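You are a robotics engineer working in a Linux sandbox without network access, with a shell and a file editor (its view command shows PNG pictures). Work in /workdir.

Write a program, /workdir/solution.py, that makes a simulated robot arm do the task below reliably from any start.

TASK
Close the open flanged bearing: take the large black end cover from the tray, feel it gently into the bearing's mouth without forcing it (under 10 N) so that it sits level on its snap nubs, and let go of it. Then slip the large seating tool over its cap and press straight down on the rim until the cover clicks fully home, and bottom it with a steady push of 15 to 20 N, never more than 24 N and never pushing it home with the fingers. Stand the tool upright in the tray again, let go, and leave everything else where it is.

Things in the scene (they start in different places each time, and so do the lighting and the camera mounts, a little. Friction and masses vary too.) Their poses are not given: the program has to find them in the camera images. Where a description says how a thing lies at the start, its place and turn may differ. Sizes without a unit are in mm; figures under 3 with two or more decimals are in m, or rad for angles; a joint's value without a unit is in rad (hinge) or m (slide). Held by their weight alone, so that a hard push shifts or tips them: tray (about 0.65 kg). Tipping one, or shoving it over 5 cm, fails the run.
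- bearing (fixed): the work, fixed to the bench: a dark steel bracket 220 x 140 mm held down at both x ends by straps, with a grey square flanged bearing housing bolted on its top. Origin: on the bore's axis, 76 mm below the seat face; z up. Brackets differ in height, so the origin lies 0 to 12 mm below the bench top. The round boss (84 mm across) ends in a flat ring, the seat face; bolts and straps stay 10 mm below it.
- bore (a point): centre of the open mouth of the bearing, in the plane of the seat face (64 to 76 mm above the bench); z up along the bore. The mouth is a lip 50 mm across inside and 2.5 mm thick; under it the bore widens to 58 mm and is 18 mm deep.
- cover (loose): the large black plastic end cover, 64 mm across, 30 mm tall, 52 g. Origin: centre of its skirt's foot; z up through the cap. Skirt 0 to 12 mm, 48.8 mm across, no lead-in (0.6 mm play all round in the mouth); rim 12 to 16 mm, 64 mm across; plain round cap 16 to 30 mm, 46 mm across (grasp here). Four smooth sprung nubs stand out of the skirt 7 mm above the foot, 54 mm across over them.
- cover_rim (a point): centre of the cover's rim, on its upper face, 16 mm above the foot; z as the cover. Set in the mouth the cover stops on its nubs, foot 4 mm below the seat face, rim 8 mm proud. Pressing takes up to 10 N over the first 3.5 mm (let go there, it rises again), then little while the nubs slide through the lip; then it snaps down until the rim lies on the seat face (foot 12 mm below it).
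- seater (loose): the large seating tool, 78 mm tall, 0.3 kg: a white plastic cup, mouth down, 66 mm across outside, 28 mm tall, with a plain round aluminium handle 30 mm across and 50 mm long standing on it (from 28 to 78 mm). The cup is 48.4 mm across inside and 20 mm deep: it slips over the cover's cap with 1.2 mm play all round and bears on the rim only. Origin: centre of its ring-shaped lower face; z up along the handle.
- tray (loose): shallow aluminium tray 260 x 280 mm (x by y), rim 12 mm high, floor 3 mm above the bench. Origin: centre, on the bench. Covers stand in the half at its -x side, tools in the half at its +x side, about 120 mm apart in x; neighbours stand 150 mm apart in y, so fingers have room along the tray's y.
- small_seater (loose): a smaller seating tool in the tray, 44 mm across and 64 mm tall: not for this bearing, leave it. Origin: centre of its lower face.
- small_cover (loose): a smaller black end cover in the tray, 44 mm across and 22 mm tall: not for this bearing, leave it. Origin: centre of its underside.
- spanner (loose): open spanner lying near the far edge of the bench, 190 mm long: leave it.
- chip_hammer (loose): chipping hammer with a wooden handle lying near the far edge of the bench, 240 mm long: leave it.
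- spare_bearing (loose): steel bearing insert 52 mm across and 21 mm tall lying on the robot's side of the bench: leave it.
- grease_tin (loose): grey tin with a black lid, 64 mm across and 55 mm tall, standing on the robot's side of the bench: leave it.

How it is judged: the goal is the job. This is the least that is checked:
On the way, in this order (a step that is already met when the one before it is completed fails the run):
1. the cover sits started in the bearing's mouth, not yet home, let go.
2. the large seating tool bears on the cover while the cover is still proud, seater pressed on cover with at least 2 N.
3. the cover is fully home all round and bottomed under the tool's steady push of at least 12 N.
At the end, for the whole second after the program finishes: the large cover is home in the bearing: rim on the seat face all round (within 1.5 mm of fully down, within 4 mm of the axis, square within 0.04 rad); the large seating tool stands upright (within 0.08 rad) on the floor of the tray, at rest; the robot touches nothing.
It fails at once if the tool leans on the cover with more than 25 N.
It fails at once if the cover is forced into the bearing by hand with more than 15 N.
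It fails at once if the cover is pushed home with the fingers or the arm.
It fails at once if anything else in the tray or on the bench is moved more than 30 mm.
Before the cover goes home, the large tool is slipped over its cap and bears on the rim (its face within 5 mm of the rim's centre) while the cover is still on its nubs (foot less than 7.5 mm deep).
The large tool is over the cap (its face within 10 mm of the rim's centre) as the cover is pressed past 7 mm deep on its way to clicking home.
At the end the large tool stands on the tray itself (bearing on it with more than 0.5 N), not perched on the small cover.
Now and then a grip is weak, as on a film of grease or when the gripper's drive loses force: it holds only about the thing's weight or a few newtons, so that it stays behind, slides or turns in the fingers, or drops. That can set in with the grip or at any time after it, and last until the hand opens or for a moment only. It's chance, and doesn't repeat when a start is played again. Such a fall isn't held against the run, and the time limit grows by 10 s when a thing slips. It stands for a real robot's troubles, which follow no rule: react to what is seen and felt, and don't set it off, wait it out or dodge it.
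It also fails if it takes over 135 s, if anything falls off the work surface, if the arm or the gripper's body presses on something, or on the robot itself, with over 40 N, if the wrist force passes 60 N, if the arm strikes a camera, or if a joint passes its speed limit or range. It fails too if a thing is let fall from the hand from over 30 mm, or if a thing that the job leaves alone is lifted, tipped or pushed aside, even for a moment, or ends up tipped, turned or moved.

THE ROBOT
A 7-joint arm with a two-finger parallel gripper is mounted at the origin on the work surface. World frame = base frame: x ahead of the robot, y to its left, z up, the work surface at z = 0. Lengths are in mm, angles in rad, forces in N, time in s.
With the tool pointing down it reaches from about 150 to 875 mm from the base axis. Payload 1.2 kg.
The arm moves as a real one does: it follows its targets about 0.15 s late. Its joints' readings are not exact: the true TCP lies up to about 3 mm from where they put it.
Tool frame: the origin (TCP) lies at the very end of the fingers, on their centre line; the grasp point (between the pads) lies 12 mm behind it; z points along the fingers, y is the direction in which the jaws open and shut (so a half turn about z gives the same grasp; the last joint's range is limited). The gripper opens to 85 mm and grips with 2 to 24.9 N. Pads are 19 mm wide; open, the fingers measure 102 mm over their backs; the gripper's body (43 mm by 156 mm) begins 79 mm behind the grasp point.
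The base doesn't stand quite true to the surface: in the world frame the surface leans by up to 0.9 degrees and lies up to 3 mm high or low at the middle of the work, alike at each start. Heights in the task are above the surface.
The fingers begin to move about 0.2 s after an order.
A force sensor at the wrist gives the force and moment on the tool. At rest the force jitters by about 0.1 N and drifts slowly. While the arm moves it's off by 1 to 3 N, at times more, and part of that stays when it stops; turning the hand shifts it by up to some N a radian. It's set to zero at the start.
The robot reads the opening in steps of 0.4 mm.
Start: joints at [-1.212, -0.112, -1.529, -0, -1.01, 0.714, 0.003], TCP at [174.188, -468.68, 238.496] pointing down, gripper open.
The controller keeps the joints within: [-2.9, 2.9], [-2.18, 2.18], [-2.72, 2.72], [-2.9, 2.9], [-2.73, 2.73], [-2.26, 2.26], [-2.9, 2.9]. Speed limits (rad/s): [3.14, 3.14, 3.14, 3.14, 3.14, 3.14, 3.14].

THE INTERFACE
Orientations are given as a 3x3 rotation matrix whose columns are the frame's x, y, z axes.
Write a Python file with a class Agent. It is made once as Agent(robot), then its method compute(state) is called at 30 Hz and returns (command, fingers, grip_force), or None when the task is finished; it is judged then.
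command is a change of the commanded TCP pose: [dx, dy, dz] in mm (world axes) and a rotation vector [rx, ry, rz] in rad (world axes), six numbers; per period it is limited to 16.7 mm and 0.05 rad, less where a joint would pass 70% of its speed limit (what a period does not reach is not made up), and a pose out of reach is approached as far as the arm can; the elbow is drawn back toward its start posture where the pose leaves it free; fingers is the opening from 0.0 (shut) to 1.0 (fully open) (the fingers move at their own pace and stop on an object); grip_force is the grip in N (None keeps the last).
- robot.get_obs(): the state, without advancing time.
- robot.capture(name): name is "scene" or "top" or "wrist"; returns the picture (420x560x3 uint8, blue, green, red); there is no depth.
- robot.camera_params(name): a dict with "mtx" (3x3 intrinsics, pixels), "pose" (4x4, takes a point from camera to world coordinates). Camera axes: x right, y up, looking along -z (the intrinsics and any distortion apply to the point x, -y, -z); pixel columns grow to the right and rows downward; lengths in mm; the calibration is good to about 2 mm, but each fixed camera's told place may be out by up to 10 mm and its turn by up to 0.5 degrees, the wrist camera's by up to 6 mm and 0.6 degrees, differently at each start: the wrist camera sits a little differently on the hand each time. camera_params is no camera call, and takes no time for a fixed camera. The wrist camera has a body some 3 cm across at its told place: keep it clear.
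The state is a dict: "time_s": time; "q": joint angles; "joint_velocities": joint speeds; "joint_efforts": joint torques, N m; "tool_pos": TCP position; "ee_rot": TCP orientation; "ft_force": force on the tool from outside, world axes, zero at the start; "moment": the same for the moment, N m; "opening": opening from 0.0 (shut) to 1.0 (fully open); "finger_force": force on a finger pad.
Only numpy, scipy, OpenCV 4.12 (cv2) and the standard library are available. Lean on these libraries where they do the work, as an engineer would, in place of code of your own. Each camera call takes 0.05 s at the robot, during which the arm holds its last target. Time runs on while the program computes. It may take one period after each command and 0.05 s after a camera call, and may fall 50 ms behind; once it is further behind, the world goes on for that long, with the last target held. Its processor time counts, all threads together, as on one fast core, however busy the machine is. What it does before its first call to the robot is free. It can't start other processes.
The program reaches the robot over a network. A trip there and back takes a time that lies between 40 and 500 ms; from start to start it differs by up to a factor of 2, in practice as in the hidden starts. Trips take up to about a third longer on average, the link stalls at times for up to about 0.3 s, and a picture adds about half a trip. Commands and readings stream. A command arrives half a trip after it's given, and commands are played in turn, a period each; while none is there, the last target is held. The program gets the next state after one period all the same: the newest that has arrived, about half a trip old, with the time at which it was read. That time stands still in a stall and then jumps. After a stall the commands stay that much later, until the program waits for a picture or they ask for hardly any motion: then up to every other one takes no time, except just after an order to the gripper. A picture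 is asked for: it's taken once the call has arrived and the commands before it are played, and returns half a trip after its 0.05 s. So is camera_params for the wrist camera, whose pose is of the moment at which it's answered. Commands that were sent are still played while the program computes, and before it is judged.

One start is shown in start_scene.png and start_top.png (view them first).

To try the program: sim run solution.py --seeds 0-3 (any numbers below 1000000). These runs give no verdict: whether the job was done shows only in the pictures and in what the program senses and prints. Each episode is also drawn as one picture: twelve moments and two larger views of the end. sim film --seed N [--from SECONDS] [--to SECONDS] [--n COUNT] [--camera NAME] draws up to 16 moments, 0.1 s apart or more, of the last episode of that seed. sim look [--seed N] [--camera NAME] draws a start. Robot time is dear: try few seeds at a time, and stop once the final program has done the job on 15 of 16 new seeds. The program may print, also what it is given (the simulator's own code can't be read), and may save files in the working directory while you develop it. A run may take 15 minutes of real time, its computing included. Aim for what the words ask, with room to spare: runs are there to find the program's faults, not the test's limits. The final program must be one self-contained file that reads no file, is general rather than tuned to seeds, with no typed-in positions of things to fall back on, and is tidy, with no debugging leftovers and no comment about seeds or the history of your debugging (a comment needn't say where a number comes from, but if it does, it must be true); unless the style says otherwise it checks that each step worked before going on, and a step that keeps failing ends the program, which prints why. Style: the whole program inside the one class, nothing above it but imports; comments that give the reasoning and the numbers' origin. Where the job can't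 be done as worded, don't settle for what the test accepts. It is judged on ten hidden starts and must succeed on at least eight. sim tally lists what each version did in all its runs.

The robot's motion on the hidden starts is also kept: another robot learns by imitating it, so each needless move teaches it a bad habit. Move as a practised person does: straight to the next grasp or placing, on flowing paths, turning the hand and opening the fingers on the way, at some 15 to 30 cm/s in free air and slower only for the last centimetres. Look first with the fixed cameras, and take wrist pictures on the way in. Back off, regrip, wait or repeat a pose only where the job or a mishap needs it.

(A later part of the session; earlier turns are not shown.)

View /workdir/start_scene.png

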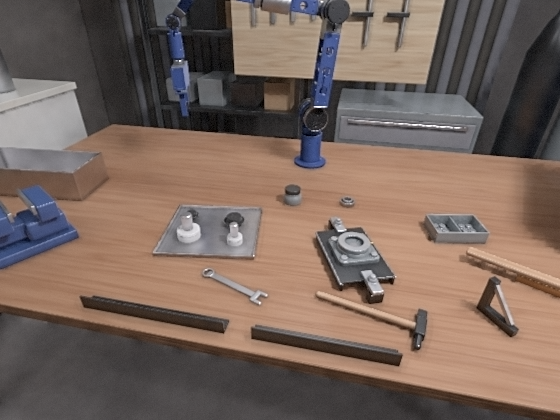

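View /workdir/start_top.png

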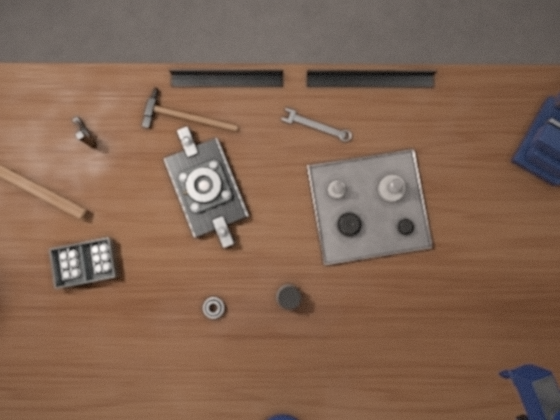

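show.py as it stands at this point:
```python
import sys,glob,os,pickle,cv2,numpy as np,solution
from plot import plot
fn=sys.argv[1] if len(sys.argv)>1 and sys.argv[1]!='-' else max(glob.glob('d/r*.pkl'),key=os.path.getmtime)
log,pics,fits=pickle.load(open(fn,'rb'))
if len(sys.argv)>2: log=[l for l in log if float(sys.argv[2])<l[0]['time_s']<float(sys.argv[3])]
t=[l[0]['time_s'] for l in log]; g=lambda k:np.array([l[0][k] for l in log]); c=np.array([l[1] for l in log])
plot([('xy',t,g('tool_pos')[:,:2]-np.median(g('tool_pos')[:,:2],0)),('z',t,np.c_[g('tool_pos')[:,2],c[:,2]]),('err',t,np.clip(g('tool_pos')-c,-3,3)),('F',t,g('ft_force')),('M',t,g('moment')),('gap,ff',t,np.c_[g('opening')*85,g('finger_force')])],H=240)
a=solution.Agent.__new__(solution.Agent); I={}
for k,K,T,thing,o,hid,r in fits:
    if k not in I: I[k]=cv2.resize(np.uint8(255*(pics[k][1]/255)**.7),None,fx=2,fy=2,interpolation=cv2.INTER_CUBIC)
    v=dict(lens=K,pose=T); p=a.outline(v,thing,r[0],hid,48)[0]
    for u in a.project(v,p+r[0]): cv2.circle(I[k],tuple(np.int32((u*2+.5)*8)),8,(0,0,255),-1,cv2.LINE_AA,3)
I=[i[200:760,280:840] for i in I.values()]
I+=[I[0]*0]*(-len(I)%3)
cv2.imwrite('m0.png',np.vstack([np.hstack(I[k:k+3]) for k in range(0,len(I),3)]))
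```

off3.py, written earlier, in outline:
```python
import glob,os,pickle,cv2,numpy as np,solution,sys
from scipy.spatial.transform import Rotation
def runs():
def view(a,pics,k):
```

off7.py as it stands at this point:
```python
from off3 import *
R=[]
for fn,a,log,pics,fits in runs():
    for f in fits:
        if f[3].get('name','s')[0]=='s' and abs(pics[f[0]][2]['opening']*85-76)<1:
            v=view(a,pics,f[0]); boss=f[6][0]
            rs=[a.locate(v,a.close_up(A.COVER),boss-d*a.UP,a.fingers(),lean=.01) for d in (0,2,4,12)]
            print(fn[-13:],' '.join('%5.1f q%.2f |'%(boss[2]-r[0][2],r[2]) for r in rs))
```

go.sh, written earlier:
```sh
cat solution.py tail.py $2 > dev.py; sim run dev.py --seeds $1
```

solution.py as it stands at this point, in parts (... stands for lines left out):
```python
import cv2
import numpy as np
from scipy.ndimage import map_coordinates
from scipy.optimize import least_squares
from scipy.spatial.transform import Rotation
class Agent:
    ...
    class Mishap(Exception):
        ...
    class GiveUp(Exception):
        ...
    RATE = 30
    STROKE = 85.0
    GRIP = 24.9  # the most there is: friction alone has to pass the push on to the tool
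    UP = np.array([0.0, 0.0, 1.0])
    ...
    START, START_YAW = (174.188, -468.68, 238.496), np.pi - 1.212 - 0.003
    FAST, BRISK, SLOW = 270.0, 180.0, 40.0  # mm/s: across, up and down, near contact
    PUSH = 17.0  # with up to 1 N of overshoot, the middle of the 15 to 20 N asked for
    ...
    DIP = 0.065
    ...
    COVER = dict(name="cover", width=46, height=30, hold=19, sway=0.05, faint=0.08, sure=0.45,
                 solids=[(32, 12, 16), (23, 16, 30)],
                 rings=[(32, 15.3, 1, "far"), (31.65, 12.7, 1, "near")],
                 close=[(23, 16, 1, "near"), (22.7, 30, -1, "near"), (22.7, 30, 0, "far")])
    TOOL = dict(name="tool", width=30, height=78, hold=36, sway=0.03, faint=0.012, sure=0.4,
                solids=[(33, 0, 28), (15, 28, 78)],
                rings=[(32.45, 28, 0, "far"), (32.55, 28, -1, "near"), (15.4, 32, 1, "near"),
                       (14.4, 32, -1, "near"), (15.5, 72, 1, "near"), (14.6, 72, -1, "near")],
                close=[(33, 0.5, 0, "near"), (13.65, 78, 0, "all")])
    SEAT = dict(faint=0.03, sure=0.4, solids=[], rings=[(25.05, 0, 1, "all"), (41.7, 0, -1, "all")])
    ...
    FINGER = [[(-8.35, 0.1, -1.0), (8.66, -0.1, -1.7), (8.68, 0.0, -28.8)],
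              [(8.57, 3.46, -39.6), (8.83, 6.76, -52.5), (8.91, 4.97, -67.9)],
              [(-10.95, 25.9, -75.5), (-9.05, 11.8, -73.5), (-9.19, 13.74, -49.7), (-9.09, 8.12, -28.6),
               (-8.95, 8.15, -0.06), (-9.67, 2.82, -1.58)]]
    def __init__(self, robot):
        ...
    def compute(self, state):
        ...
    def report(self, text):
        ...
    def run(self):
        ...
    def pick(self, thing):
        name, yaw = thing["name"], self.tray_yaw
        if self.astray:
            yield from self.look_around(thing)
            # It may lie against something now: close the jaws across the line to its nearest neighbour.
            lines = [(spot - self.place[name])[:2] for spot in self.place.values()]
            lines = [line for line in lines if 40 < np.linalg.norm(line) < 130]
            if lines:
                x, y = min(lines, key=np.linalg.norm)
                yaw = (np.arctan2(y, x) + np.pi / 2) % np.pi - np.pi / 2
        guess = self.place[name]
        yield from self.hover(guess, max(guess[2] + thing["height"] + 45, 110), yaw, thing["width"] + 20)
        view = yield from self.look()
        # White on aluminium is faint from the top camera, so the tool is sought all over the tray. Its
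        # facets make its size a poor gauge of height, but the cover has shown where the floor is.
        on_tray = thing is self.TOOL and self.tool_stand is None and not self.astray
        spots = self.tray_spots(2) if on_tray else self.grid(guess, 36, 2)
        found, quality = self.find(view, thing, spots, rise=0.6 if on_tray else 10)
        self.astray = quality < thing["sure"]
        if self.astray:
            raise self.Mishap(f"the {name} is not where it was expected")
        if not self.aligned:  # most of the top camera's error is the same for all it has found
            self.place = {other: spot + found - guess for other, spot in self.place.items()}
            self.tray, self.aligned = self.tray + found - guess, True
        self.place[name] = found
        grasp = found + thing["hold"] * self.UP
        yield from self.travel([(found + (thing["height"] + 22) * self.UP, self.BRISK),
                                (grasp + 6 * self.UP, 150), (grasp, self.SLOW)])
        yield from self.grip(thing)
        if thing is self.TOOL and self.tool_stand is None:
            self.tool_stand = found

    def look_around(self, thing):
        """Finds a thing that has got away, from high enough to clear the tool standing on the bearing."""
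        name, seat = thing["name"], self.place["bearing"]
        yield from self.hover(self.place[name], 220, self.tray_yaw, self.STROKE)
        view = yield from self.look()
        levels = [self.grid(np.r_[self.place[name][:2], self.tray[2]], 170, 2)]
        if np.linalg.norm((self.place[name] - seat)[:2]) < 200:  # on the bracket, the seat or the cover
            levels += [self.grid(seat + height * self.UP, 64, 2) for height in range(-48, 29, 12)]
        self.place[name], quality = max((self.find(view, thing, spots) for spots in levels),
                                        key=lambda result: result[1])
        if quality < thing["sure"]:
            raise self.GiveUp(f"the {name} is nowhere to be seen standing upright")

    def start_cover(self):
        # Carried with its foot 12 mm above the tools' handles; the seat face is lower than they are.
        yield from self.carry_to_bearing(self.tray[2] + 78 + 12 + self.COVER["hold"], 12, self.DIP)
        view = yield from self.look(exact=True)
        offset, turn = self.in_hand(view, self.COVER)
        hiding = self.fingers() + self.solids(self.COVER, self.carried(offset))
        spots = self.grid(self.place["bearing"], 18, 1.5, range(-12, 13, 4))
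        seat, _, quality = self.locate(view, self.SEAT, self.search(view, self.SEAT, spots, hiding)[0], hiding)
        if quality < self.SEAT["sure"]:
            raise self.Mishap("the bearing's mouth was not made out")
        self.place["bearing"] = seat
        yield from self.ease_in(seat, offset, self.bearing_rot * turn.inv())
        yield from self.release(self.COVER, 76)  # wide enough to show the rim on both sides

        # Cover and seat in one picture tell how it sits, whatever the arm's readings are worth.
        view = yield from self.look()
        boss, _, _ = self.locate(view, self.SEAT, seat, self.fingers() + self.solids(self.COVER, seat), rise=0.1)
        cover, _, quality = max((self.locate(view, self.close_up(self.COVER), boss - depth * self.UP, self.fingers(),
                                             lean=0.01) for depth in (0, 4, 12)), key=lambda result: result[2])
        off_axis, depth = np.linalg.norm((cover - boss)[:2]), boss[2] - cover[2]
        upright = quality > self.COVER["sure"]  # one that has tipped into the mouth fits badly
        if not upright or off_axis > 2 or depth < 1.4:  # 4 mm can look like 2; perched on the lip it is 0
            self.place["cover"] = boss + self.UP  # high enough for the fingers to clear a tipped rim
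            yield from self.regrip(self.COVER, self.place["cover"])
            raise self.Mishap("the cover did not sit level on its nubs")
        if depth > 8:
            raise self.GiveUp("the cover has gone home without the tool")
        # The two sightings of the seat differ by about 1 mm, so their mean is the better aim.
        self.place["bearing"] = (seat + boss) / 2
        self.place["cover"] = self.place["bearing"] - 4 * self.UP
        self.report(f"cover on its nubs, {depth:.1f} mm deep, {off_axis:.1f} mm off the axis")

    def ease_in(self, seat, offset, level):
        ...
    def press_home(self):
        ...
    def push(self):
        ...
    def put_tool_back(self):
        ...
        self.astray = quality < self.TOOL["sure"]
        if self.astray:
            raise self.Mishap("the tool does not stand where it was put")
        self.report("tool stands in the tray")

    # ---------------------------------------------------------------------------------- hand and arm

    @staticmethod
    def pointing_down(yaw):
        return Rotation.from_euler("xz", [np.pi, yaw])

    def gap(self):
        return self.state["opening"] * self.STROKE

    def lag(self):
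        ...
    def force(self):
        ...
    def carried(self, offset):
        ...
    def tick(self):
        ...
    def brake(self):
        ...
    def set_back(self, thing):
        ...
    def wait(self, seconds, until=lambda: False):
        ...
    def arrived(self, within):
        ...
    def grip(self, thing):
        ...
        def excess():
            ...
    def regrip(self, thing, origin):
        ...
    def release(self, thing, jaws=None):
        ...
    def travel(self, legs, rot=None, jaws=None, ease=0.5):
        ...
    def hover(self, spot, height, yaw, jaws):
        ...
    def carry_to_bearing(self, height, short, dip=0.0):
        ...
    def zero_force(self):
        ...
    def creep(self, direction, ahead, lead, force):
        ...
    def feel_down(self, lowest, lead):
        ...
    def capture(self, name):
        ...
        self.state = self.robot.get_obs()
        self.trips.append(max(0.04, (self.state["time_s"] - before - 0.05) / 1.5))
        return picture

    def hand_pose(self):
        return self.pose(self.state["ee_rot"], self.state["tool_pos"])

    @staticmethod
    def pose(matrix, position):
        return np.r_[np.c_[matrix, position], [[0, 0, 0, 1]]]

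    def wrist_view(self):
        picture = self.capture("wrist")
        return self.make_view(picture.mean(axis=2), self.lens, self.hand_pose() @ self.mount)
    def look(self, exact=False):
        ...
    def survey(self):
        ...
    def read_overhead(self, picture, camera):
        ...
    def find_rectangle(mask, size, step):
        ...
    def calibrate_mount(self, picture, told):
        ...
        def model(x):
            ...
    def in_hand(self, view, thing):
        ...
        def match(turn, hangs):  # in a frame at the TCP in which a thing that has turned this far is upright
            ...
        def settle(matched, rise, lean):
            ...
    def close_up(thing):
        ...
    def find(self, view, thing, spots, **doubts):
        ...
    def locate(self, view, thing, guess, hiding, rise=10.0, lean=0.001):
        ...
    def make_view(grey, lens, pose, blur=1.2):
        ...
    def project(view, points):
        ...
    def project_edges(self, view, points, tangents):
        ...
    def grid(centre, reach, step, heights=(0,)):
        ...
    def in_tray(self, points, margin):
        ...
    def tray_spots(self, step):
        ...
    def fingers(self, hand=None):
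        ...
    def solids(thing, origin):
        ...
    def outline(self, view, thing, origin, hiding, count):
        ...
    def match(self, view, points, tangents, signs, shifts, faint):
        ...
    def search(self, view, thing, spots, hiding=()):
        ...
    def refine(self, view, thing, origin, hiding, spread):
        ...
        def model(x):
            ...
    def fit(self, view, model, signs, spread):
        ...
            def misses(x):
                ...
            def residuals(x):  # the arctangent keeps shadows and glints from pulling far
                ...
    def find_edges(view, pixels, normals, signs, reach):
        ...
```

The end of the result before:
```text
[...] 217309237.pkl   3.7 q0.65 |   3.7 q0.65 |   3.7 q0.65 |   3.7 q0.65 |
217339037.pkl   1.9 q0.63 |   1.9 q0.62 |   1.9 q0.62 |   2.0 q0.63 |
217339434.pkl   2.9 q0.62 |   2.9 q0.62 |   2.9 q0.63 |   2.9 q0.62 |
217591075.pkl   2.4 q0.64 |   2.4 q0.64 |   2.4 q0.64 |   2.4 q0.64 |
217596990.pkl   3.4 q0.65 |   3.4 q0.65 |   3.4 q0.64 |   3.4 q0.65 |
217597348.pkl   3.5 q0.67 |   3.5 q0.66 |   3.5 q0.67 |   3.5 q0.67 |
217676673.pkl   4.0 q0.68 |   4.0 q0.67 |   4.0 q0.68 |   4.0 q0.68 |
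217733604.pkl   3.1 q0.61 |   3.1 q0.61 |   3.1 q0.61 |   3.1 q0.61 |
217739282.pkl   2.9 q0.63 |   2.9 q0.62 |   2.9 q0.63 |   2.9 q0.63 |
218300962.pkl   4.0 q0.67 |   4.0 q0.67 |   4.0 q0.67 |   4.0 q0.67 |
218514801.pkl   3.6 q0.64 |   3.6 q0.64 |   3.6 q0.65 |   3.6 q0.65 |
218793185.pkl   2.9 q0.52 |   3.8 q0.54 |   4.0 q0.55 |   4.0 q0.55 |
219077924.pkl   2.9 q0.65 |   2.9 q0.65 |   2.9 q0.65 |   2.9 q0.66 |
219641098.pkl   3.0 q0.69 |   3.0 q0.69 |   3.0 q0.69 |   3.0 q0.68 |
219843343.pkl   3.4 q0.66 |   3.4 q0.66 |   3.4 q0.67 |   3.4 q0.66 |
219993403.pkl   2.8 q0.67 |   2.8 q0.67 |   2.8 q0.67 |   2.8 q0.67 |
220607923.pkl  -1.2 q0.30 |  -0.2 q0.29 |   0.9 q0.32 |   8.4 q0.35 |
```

```bash
cd /workdir && cat > f5.py <<'E'

Log = Agent
class Agent(Log):
    once = True
    def ease_in(s, seat, offset, level):
        if s.once: s.once = False; seat = seat + 3 * s.UP + 2.0 * s.onward
        return Log.ease_in(s, seat, offset, level)
E
sh go.sh 200; sh go.sh 200 f5.py; python3 show.py - 12 32
```

View /workdir/m.png

View /workdir/m0.png

```text
seed 200: ran (53.28 s, 1.11 s of it while the program computed)
  peaks (forces smoothed over 0.04 s; joint_speed as a share of its limit): {'wrist_N': 15.75, 'joint_speed': 0.18}
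  printed:
         6.3 find cover [ 517.77 -140.59    2.63] q 0.89 [0.89 0.1  0.17 0.19]
        12.7 hand cover turn 0.00 [ 0.86 -0.08 19.27] q 0.53 [0.53 0.65 0.62 0.64]
        12.7 seat [563.16 288.62  59.31] q 0.87 [0.87]
        17.4 ease 4.6s peak 4.4 end [ 0.92 -2.49  3.48] err [-0.97  1.85  0.  ] z 75.6 r 634
             felt [ 0.73 -1.4  -2.95] onward [-0.44  0.9   0.  ]
        19.1 seat [563.77 286.48  59.32] q 0.73 [0.73]
        19.1 seat [564.05 287.36  56.12] q 0.61 [0.61]
        19.1 seat [564.04 287.36  56.12] q 0.61 [0.61]
        19.1 seat [564.03 287.36  56.1 ] q 0.61 [0.61]
     19.1 s  cover on its nubs, 3.2 mm deep, 0.9 mm off the axis
        22.9 find tool [ 607.54 -117.03    2.72] q 0.59 [0.59 0.19 0.18 0.26]
        25.4 WEAK ff 11.1 tool
     27.8 s  mishap: the grip on the tool was weak, so it was set back
        31.7 hand tool turn 0.00 [ 3.15 -0.07 36.15] q 0.52 [0.52 0.55 0.55 0.36]
        35.7 feel 2.2s peak 0.8 end [-0.13  0.41 -0.1 ] err [-0.01  0.01  1.65] z 118.9 r 636
        41.2 push 4.7s peak 18.8 end [-3.23 -1.35 18.46] err [1.35 0.53 6.54] z 102.2 r 635
        41.9 hand tool turn 0.00 [ 3.51 -0.04 36.49] q 0.53 [0.53 0.53 0.53 0.43]
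     41.9 s  cover home (click felt, +2.4 mm), bottomed with 18.5 N
        46.4 hand tool turn 0.00 [ 3.41 -0.04 36.71] q 0.49 [0.49 0.55 0.55 0.41]
        49.1 feel 1.2s peak 1.3 end [0.06 0.22 1.43] err [ 0.01 -0.    2.08] z 41.2 r 622
        51.7 find tool [ 607.55 -117.68    3.03] q 0.60 [0.6]
     51.7 s  tool stands in the tray
    saved d/r221216758.pkl trip 0.42
seed 200 drawn, picture: /workdir/pics/film_38_200.png
1 run
seed 200: ran (43.52 s, 3.21 s of it while the program computed)
  peaks (forces smoothed over 0.04 s; joint_speed as a share of its limit): {'wrist_N': 9.73, 'joint_speed': 0.3}
  printed:
         6.3 find cover [ 517.77 -140.64    2.67] q 0.89 [0.89 0.1  0.17 0.17]
        12.6 hand cover turn 0.00 [ 0.09 -0.02 19.21] q 0.65 [0.52 0.63 0.65 0.65]
        12.6 seat [563.12 288.7   59.38] q 0.88 [0.88]
        17.5 ease 4.7s peak 2.9 end [0.19 0.38 2.47] err [-0.89  1.39  0.34] z 78.7 r 633
             felt [-0.57  1.69 -2.83] onward [-0.44  0.9   0.  ]
        19.2 seat [563.97 286.64  59.4 ] q 0.66 [0.66]
        19.2 seat [564.43 285.87  57.07] q 0.31 [0.31]
        19.2 seat [564.39 285.81  56.95] q 0.30 [0.3]
        19.2 seat [562.3  284.46  46.87] q 0.27 [0.27]
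     21.5 s  mishap: the fingers missed the cover
        23.6 find cover [565.47 288.62  60.47] q 0.39 [0.39 0.21 0.31 0.19]
     23.6 s  mishap: the cover is not where it was expected
        25.8 find cover [547.92 281.96  -2.31] q 0.44 [0.44 0.36 0.31 0.26]
        25.8 find cover [548.12 282.    -1.34] q 0.44 [0.44 0.3  0.23 0.28]
        25.8 find cover [552.84 284.7   19.03] q 0.37 [0.37 0.29 0.28 0.21]
        25.8 find cover [557.19 287.31  36.41] q 0.61 [0.61 0.31 0.23 0.22]
        25.8 find cover [565.56 286.33  58.37] q 0.50 [0.5  0.24 0.17 0.26]
        25.8 find cover [565.68 286.37  59.03] q 0.49 [0.49 0.25 0.22 0.2 ]
        25.8 find cover [569.02 288.5   69.78] q 0.53 [0.53 0.21 0.32 0.22]
        25.8 find cover [570.37 289.03  74.43] q 0.53 [0.53 0.28 0.35 0.21]
        28.5 find cover [553.59 286.68  36.44] q 0.26 [0.26 0.2  0.21 0.26]
     28.5 s  mishap: the cover is not where it was expected
        30.7 find cover [549.71 281.24  -3.31] q 0.46 [0.46 0.28 0.14 0.3 ]
        30.7 find cover [549.91 281.24  -1.78] q 0.45 [0.45 0.29 0.21 0.29]
        30.7 find cover [511.05 299.68  19.7 ] q 0.34 [0.33 0.24 0.22 0.34]
        30.7 find cover [558.7  287.03  39.33] q 0.63 [0.63 0.26 0.19 0.24]
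        30.7 find cover [565.12 286.49  54.12] q 0.55 [0.55 0.31 0.3  0.19]
        30.7 find cover [565.98 287.19  59.67] q 0.53 [0.53 0.21 0.21 0.21]
        30.7 find cover [567.58 287.94  65.48] q 0.56 [0.56 0.23 0.32 0.23]
        30.7 find cover [573.72 286.1   83.52] q 0.45 [0.45 0.29 0.28 0.21]
        33.4 find cover [554.49 285.32  34.57] q 0.34 [0.34 0.24 0.21 0.22]
     33.4 s  mishap: the cover is not where it was expected
        35.6 find cover [549.51 281.78  -1.18] q 0.46 [0.46 0.33 0.16 0.23]
        35.6 find cover [550.74 281.03   3.45] q 0.40 [0.4  0.33 0.26 0.22]
        35.6 find cover [553.27 284.25  17.14] q 0.38 [0.38 0.29 0.27 0.29]
        35.6 find cover [559.33 287.13  41.14] q 0.59 [0.59 0.26 0.22 0.26]
        35.6 find cover [565.25 286.96  56.8 ] q 0.52 [0.52 0.28 0.21 0.28]
        35.6 find cover [565.48 287.02  57.85] q 0.53 [0.53 0.17 0.23 0.18]
        35.6 find cover [567.54 287.79  64.51] q 0.54 [0.54 0.2  0.29 0.19]
        35.6 find cover [573.75 285.98  82.93] q 0.41 [0.41 0.25 0.22 0.32]
        38.2 find cover [556.05 288.19  43.39] q 0.51 [0.51 0.21 0.24 0.22]
     41.8 s  mishap: the fingers missed the cover
     41.8 s  stopped: start_cover went wrong five times
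    saved d/r221472198.pkl trip 0.41
seed 200 drawn, picture: /workdir/pics/film_39_200.png
1 run
```

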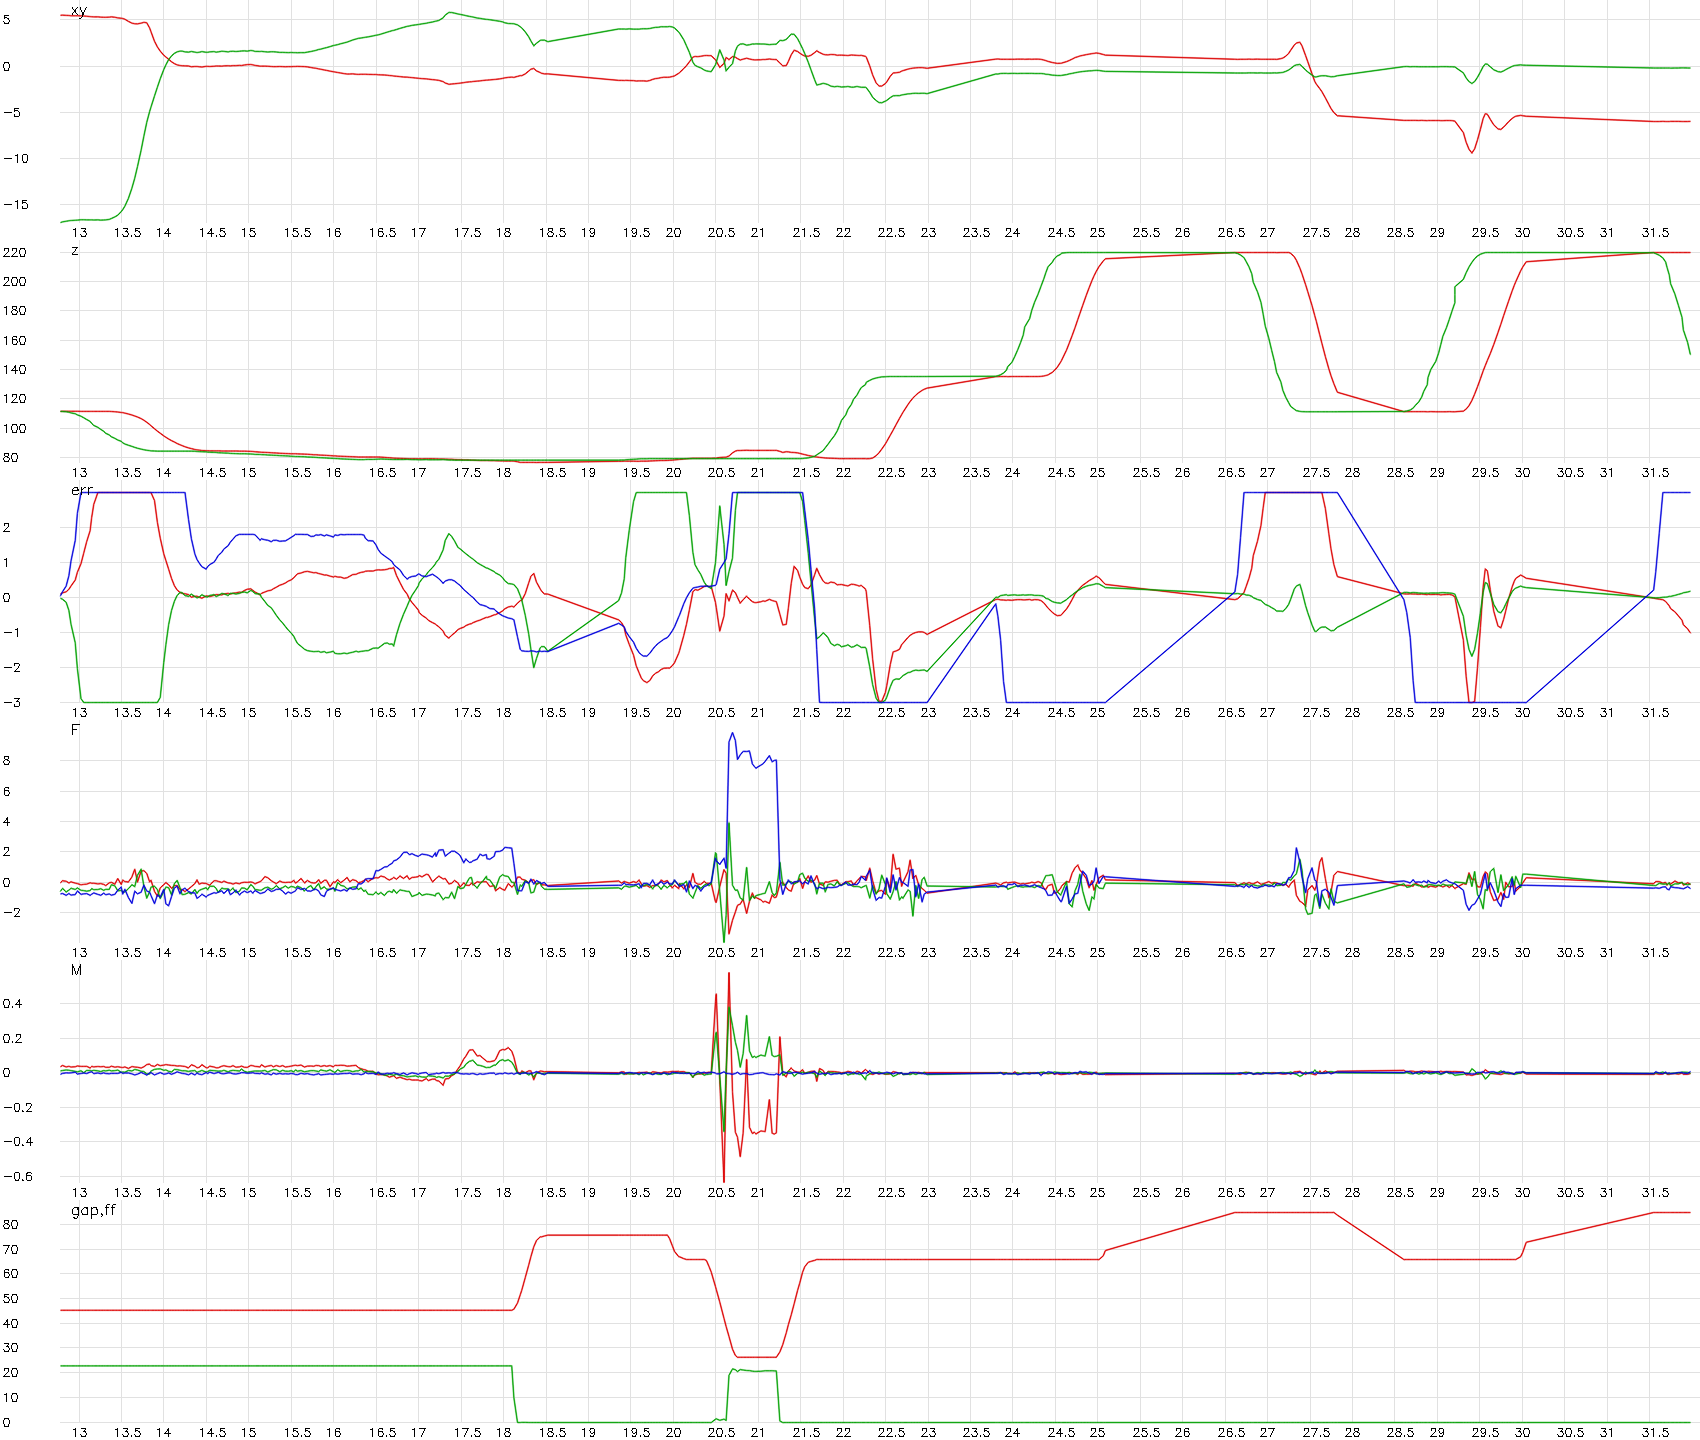

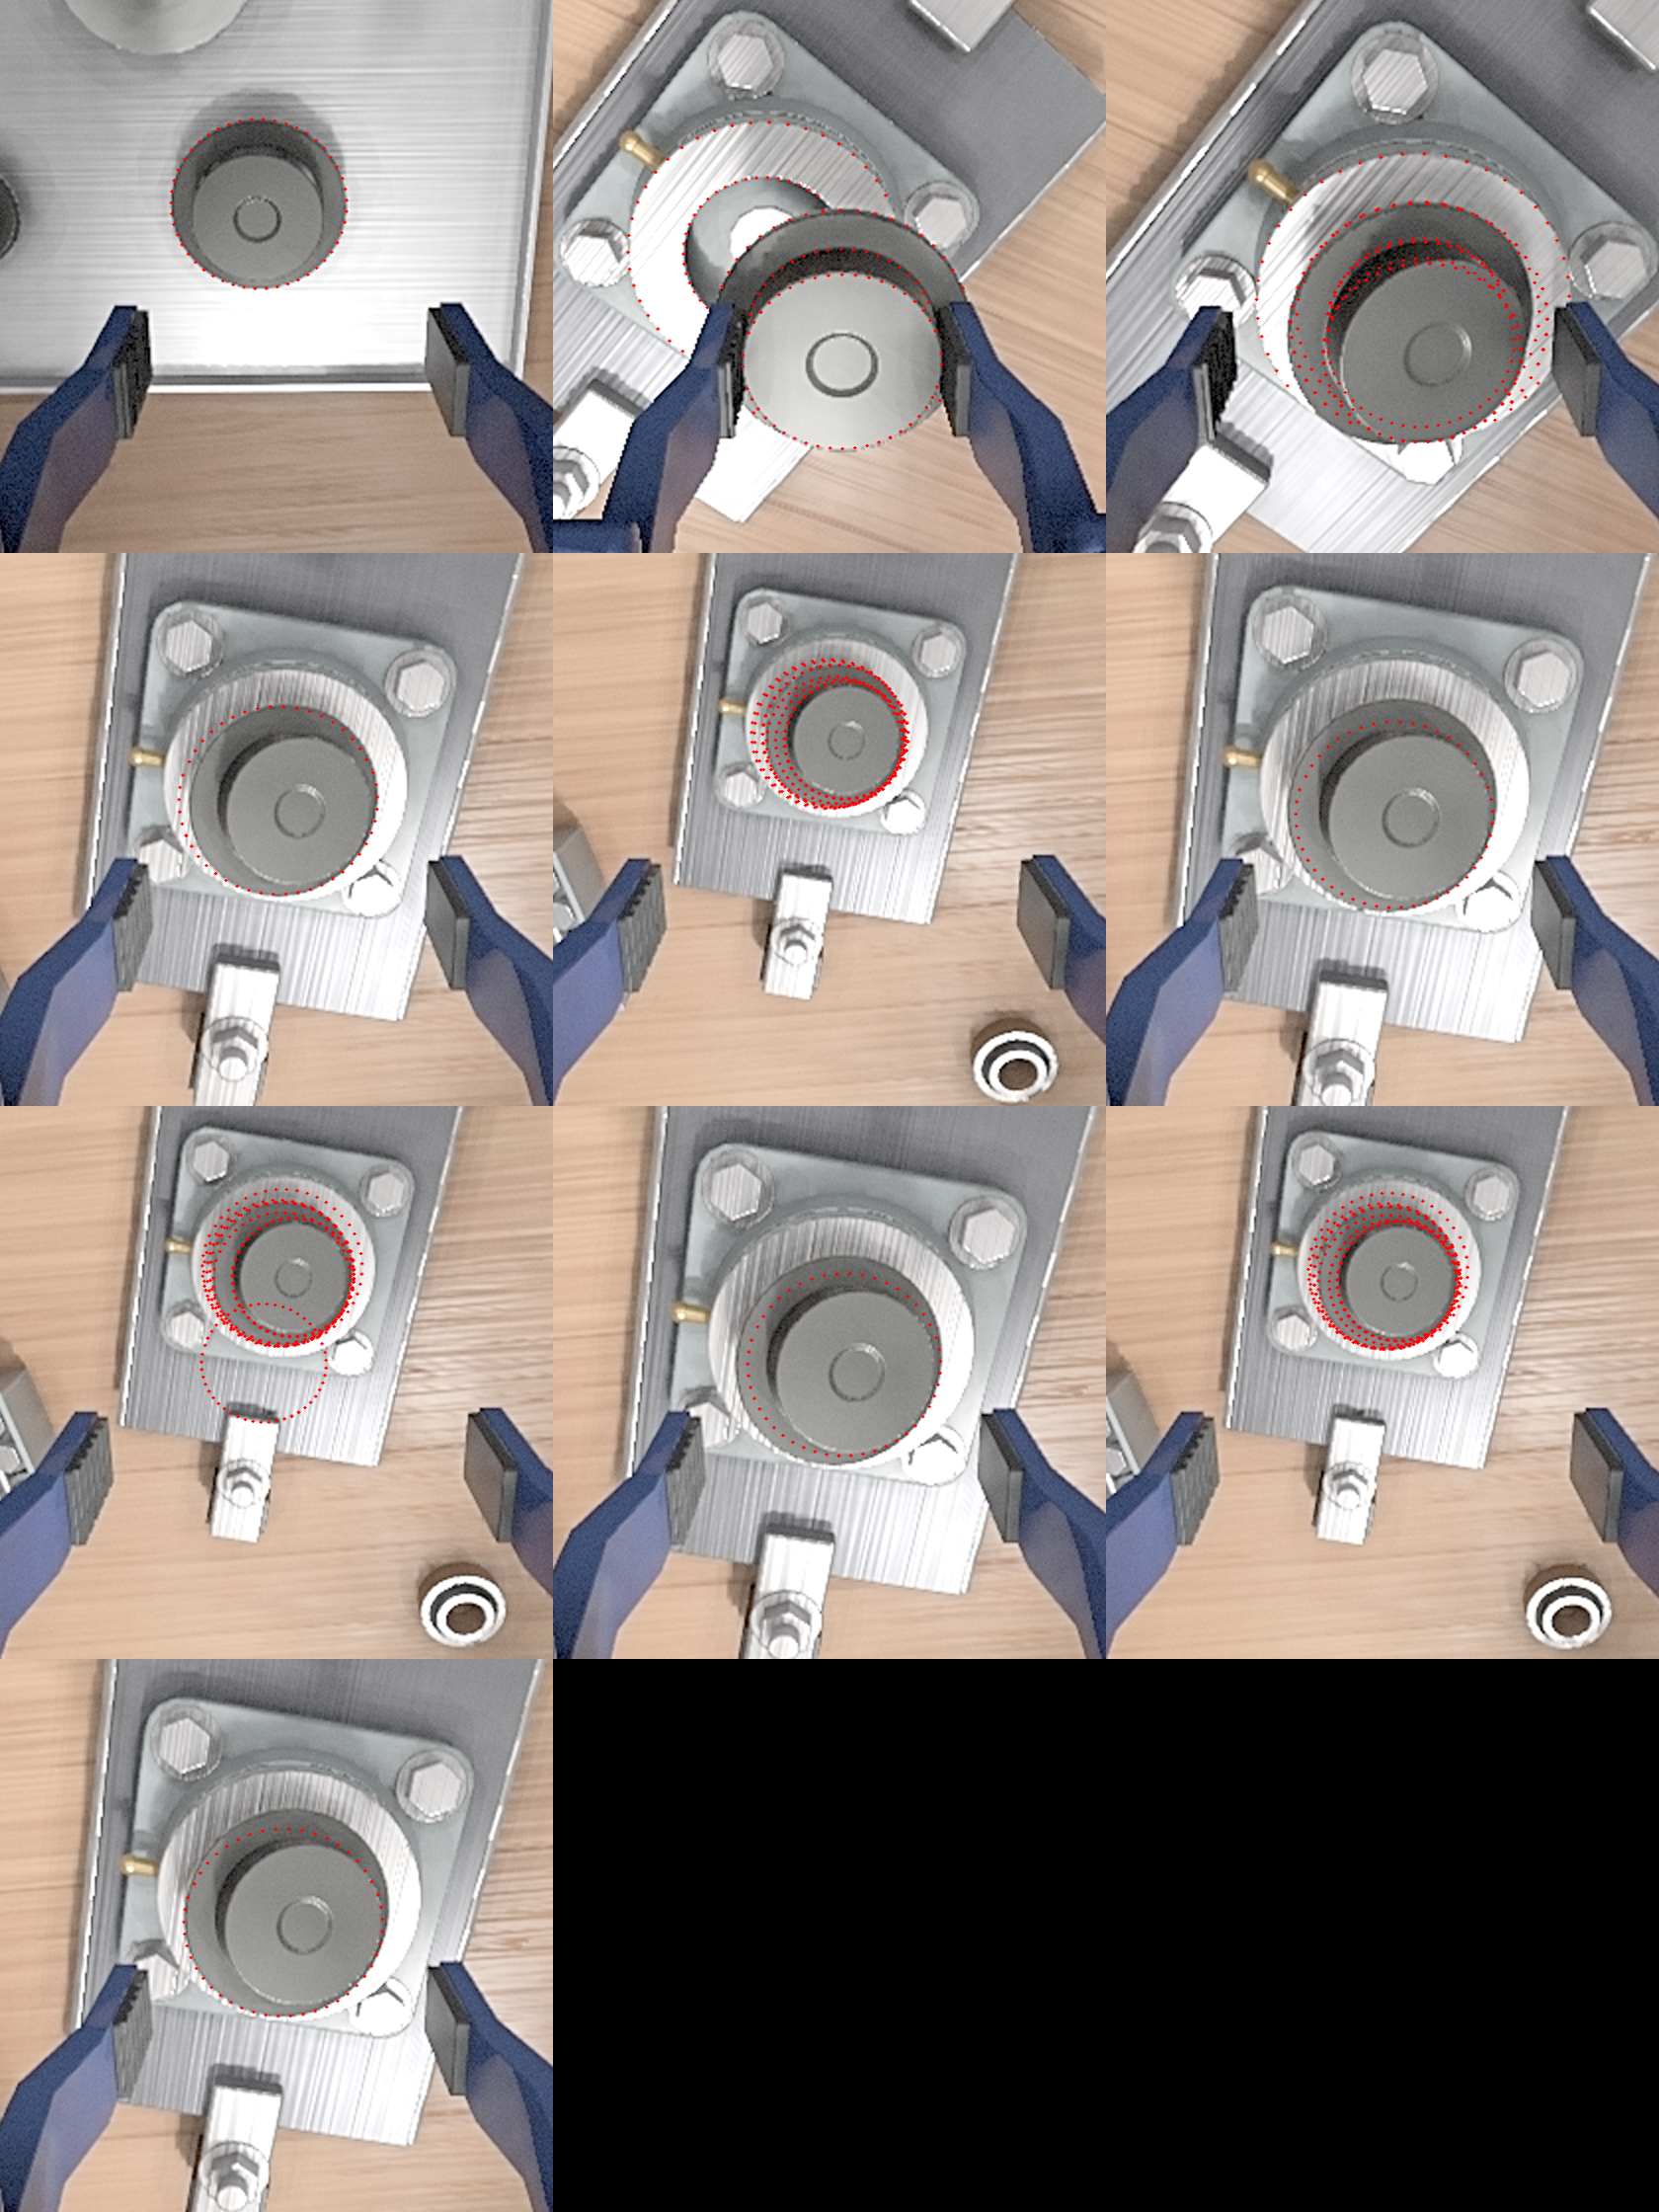

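```bash
cd /workdir && python3 - <<'E'
s=open('solution.py').read()
def R(a,b):
    global s
    assert s.count(a)==1,a
    s=s.replace(a,b)
a=s.index('        guess = self.place[name]\n')
b=s.index('        self.astray = quality < thing["sure"]\n        if self.astray:\n            raise self.Mishap(f"the {name} is not where')
s=s[:a]+'''        guess, seat = self.place[name], self.place["bearing"]
        in_mouth = thing is self.COVER and np.linalg.norm((guess - seat)[:2]) < 20
        if in_mouth:
            guess, yaw = seat, np.arctan2(seat[1], seat[0])
        yield from self.hover(guess, max(guess[2] + thing["height"] + 45, 110), yaw, thing["width"] + 20)
        view = yield from self.look()
        tilt = Rotation.identity()
        if in_mouth:
            _, found, tilt, quality = self.cover_in_mouth(view)
        elif thing is self.TOOL and self.tool_stand is None and not self.astray:
            # White on aluminium is faint from the top camera, so the tool is sought all over the tray. Its
            # facets make its size a poor gauge of height, but the cover has shown where the floor is.
            found, quality = self.find(view, thing, self.tray_spots(2), rise=0.6)
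        else:
            found, quality = self.find(view, thing, self.grid(guess, 36, 2))
'''+s[b:]
R('''        grasp = found + thing["hold"] * self.UP
        yield from self.travel([(found + (thing["height"] + 22) * self.UP, self.BRISK),
                                (grasp + 6 * self.UP, 150), (grasp, self.SLOW)])
''','''        axis = tilt.apply(self.UP)
        grasp = found + thing["hold"] * axis
        yield from self.travel([(found + (thing["height"] + 22) * axis, self.BRISK),
                                (grasp + 6 * axis, 150), (grasp, self.SLOW)], tilt * self.rot)
''')
a=s.index("        view = yield from self.look()\n        boss, _, _ = self.locate(view, self.SEAT, seat, self.fingers() + self.solids(self.COVER, seat)")
b=s.index("        if depth > 8:")
s=s[:a]+'''        boss, cover, tilt, quality = self.cover_in_mouth((yield from self.look()))
        self.place["cover"], self.astray = cover, quality < self.COVER["sure"]
        off_axis, depth = np.linalg.norm((cover - boss)[:2]), boss[2] - cover[2]
        # A depth of 4 mm can look like 2; perched on the lip it is 0.
        if self.astray or tilt.magnitude() > 0.07 or off_axis > 2 or depth < 1.4:
            raise self.Mishap(f"the cover does not sit level on its nubs ({tilt.magnitude():.2f} rad, "
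                              f"{off_axis:.1f} mm off the axis, {depth:.1f} mm deep)")
'''+s[b:]
R('''    @staticmethod
    def close_up(thing):''','''    def cover_in_mouth(self, view):
        """The seat's centre, and the origin, tilt and quality of fit of the cover that lies in it.

        With one edge of its foot caught on the lip, the cover tips until a nub or its rim touches: by up
        to 12 mm in 56, or 0.21 rad, its origin sinking by the foot's radius times that.
        """
        seat, cover = self.place["bearing"], self.close_up(self.COVER)
        boss, _, _ = self.locate(view, self.SEAT, seat, self.fingers() + self.solids(cover, seat), rise=0.1)

        def match(lean, bearing):  # in a frame at the seat in which a cover tipped like this is upright
            tilt = Rotation.from_rotvec([lean * np.cos(bearing), lean * np.sin(bearing), 0])
            tipped = dict(view, pose=np.linalg.inv(self.pose(tilt.as_matrix(), boss)) @ view["pose"])
            origin, score = self.search(tipped, cover, self.grid(-(24.4 * lean or 4) * self.UP, 5, 1))
            return score, tilt, tipped, origin

        def settle(matched):
            _, tilt, tipped, origin = matched
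            origin, more, quality = self.refine(tipped, cover, origin, (), (10, 10, 10, 0.02, 0.02))
            return boss, boss + tilt.apply(origin), tilt * Rotation.from_rotvec([*more, 0]), quality

        tips = sorted((match(lean, bearing) for lean in (0.13, 0.2) for bearing in np.arange(16) * np.pi / 8),
                      key=lambda matched: -matched[0])
        return max(map(settle, [match(0, 0)] + tips[:2]), key=lambda result: result[3])

    @staticmethod
    def close_up(thing):''')
open('solution.py','w').write(s)
E
cat > off7.py <<'E'
from off3 import *
import time
ims=[]
for fn,a,log,pics,fits in runs():
    S=[f for f in fits if f[3].get('name','s')[0]=='s']
    if not S: continue
    seat=S[0][6][0]; a.place=dict(bearing=seat)
    for k in range(S[0][0]+1,len(pics)):
        st=pics[k][2]
        if st['opening']*85>60 and np.linalg.norm((st['tool_pos']-seat)[:2])<15 and st['tool_pos'][2]<160:
            v=view(a,pics,k); t=time.process_time(); boss,o,tilt,q=a.cover_in_mouth(v); t=time.process_time()-t
            print(fn[-13:],k,'gap %.0f h %.0f'%(st['opening']*85,st['tool_pos'][2]-seat[2]),'rel',o-boss,'tilt',tilt.as_rotvec()[:2],'%.2f'%tilt.magnitude(),'q %.2f  %.2fs'%(q,t))
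            if tilt.magnitude()>.06 or q<.5:
                w=dict(v,pose=np.linalg.inv(a.pose(tilt.as_matrix(),o))@v['pose'])
                ims.append(draw(a,pics[k][1],w,[(a.outline(w,a.close_up(A.COVER),np.zeros(3),(),64)[0],(0,0,255))],z=2,box=(130,360,180,390)))
ims+=[ims[0]*0]*(-len(ims)%4)
cv2.imwrite('m.png',np.vstack([np.hstack(ims[k:k+4]) for k in range(0,len(ims),4)]))
E
python3 off7.py
```

View /workdir/m.png

```text
216755861.pkl 4 gap 66 h 15 rel [ 0.45 -0.63 -2.45] tilt [-0.03  0.01] 0.03 q 0.61  0.67s
216796989.pkl 4 gap 66 h 17 rel [-0.61 -0.24 -4.45] tilt [-0.02  0.01] 0.02 q 0.64  0.54s
216829113.pkl 4 gap 66 h 15 rel [-0.36  0.18 -2.92] tilt [-0.01  0.01] 0.02 q 0.62  0.56s
216829113.pkl 6 gap 66 h 73 rel [ 0.08  0.14 -3.11] tilt [0. 0.] 0.00 q 0.70  0.52s
216829113.pkl 8 gap 66 h 16 rel [ 0.11  0.42 -2.83] tilt [-0.  0.] 0.00 q 0.63  0.54s
216847208.pkl 4 gap 66 h 13 rel [ 0.19  0.33 -4.25] tilt [-0. -0.] 0.01 q 0.64  0.58s
217306482.pkl 4 gap 76 h 15 rel [-0.13  0.11 -4.07] tilt [-0.    0.01] 0.01 q 0.63  0.51s
217309237.pkl 4 gap 76 h 15 rel [ 0.88 -0.17 -3.56] tilt [-0.02 -0.01] 0.02 q 0.68  0.55s
217339037.pkl 5 gap 76 h 15 rel [ 0.28 -0.1  -2.05] tilt [-0.01  0.01] 0.01 q 0.63  0.59s
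217339434.pkl 5 gap 76 h 15 rel [-0.33  0.01 -3.14] tilt [-0.01  0.01] 0.02 q 0.62  0.64s
217591075.pkl 4 gap 76 h 15 rel [ 0.53  0.03 -2.32] tilt [-0.   -0.01] 0.01 q 0.64  0.43s
217596990.pkl 4 gap 76 h 15 rel [-0.09 -0.35 -3.45] tilt [-0.02  0.01] 0.02 q 0.66  0.43s
217597348.pkl 4 gap 76 h 15 rel [-0.44  0.6  -3.54] tilt [0.   0.01] 0.01 q 0.67  0.57s
217676673.pkl 4 gap 76 h 16 rel [ 0.23  0.63 -4.02] tilt [ 0.01 -0.  ] 0.01 q 0.68  0.51s
217733604.pkl 4 gap 76 h 15 rel [-0.61  0.55 -3.26] tilt [-0.    0.02] 0.02 q 0.63  0.47s
217739282.pkl 4 gap 76 h 15 rel [ 0.08 -0.61 -2.89] tilt [-0.01  0.  ] 0.01 q 0.62  0.63s
218300962.pkl 6 gap 76 h 16 rel [-0.79  0.47 -4.13] tilt [-0.    0.02] 0.02 q 0.68  0.48s
218514801.pkl 4 gap 76 h 17 rel [-0.81  0.58 -3.77] tilt [-0.    0.02] 0.02 q 0.66  0.62s
218793185.pkl 4 gap 76 h 15 rel [-0.43  0.16 -4.05] tilt [-0.01  0.01] 0.01 q 0.56  0.57s
219077924.pkl 4 gap 76 h 15 rel [-0.11  0.6  -2.97] tilt [0.   0.01] 0.01 q 0.66  0.65s
219641098.pkl 4 gap 76 h 16 rel [-0.07  0.34 -3.1 ] tilt [-0.    0.01] 0.01 q 0.69  0.59s
219843343.pkl 4 gap 76 h 15 rel [-0.02  0.5  -3.49] tilt [0.   0.01] 0.01 q 0.67  0.57s
219993403.pkl 4 gap 76 h 16 rel [-0.13  0.11 -3.  ] tilt [-0.01  0.01] 0.02 q 0.68  0.45s
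220607923.pkl 4 gap 76 h 21 rel [-1.65  1.58 -1.3 ] tilt [0.1  0.16] 0.19 q 0.76  0.46s
221216758.pkl 4 gap 76 h 15 rel [ 0.44  0.98 -3.07] tilt [ 0.01 -0.01] 0.02 q 0.63  0.55s
221472198.pkl 4 gap 76 h 18 rel [-1.64  3.4  -1.3 ] tilt [0.23 0.13] 0.27 q 0.73  0.56s
221472198.pkl 5 gap 66 h 76 rel [-0.35  3.1  -0.03] tilt [0.24 0.09] 0.25 q 0.65  0.58s
221472198.pkl 7 gap 66 h 52 rel [-0.92  3.4  -2.11] tilt [0.25 0.09] 0.26 q 0.68  0.64s
221472198.pkl 9 gap 66 h 55 rel [-0.59  3.29 -1.48] tilt [0.24 0.09] 0.26 q 0.65  0.52s
221472198.pkl 11 gap 66 h 57 rel [-0.48  3.23 -1.12] tilt [0.24 0.09] 0.26 q 0.64  0.71s
```

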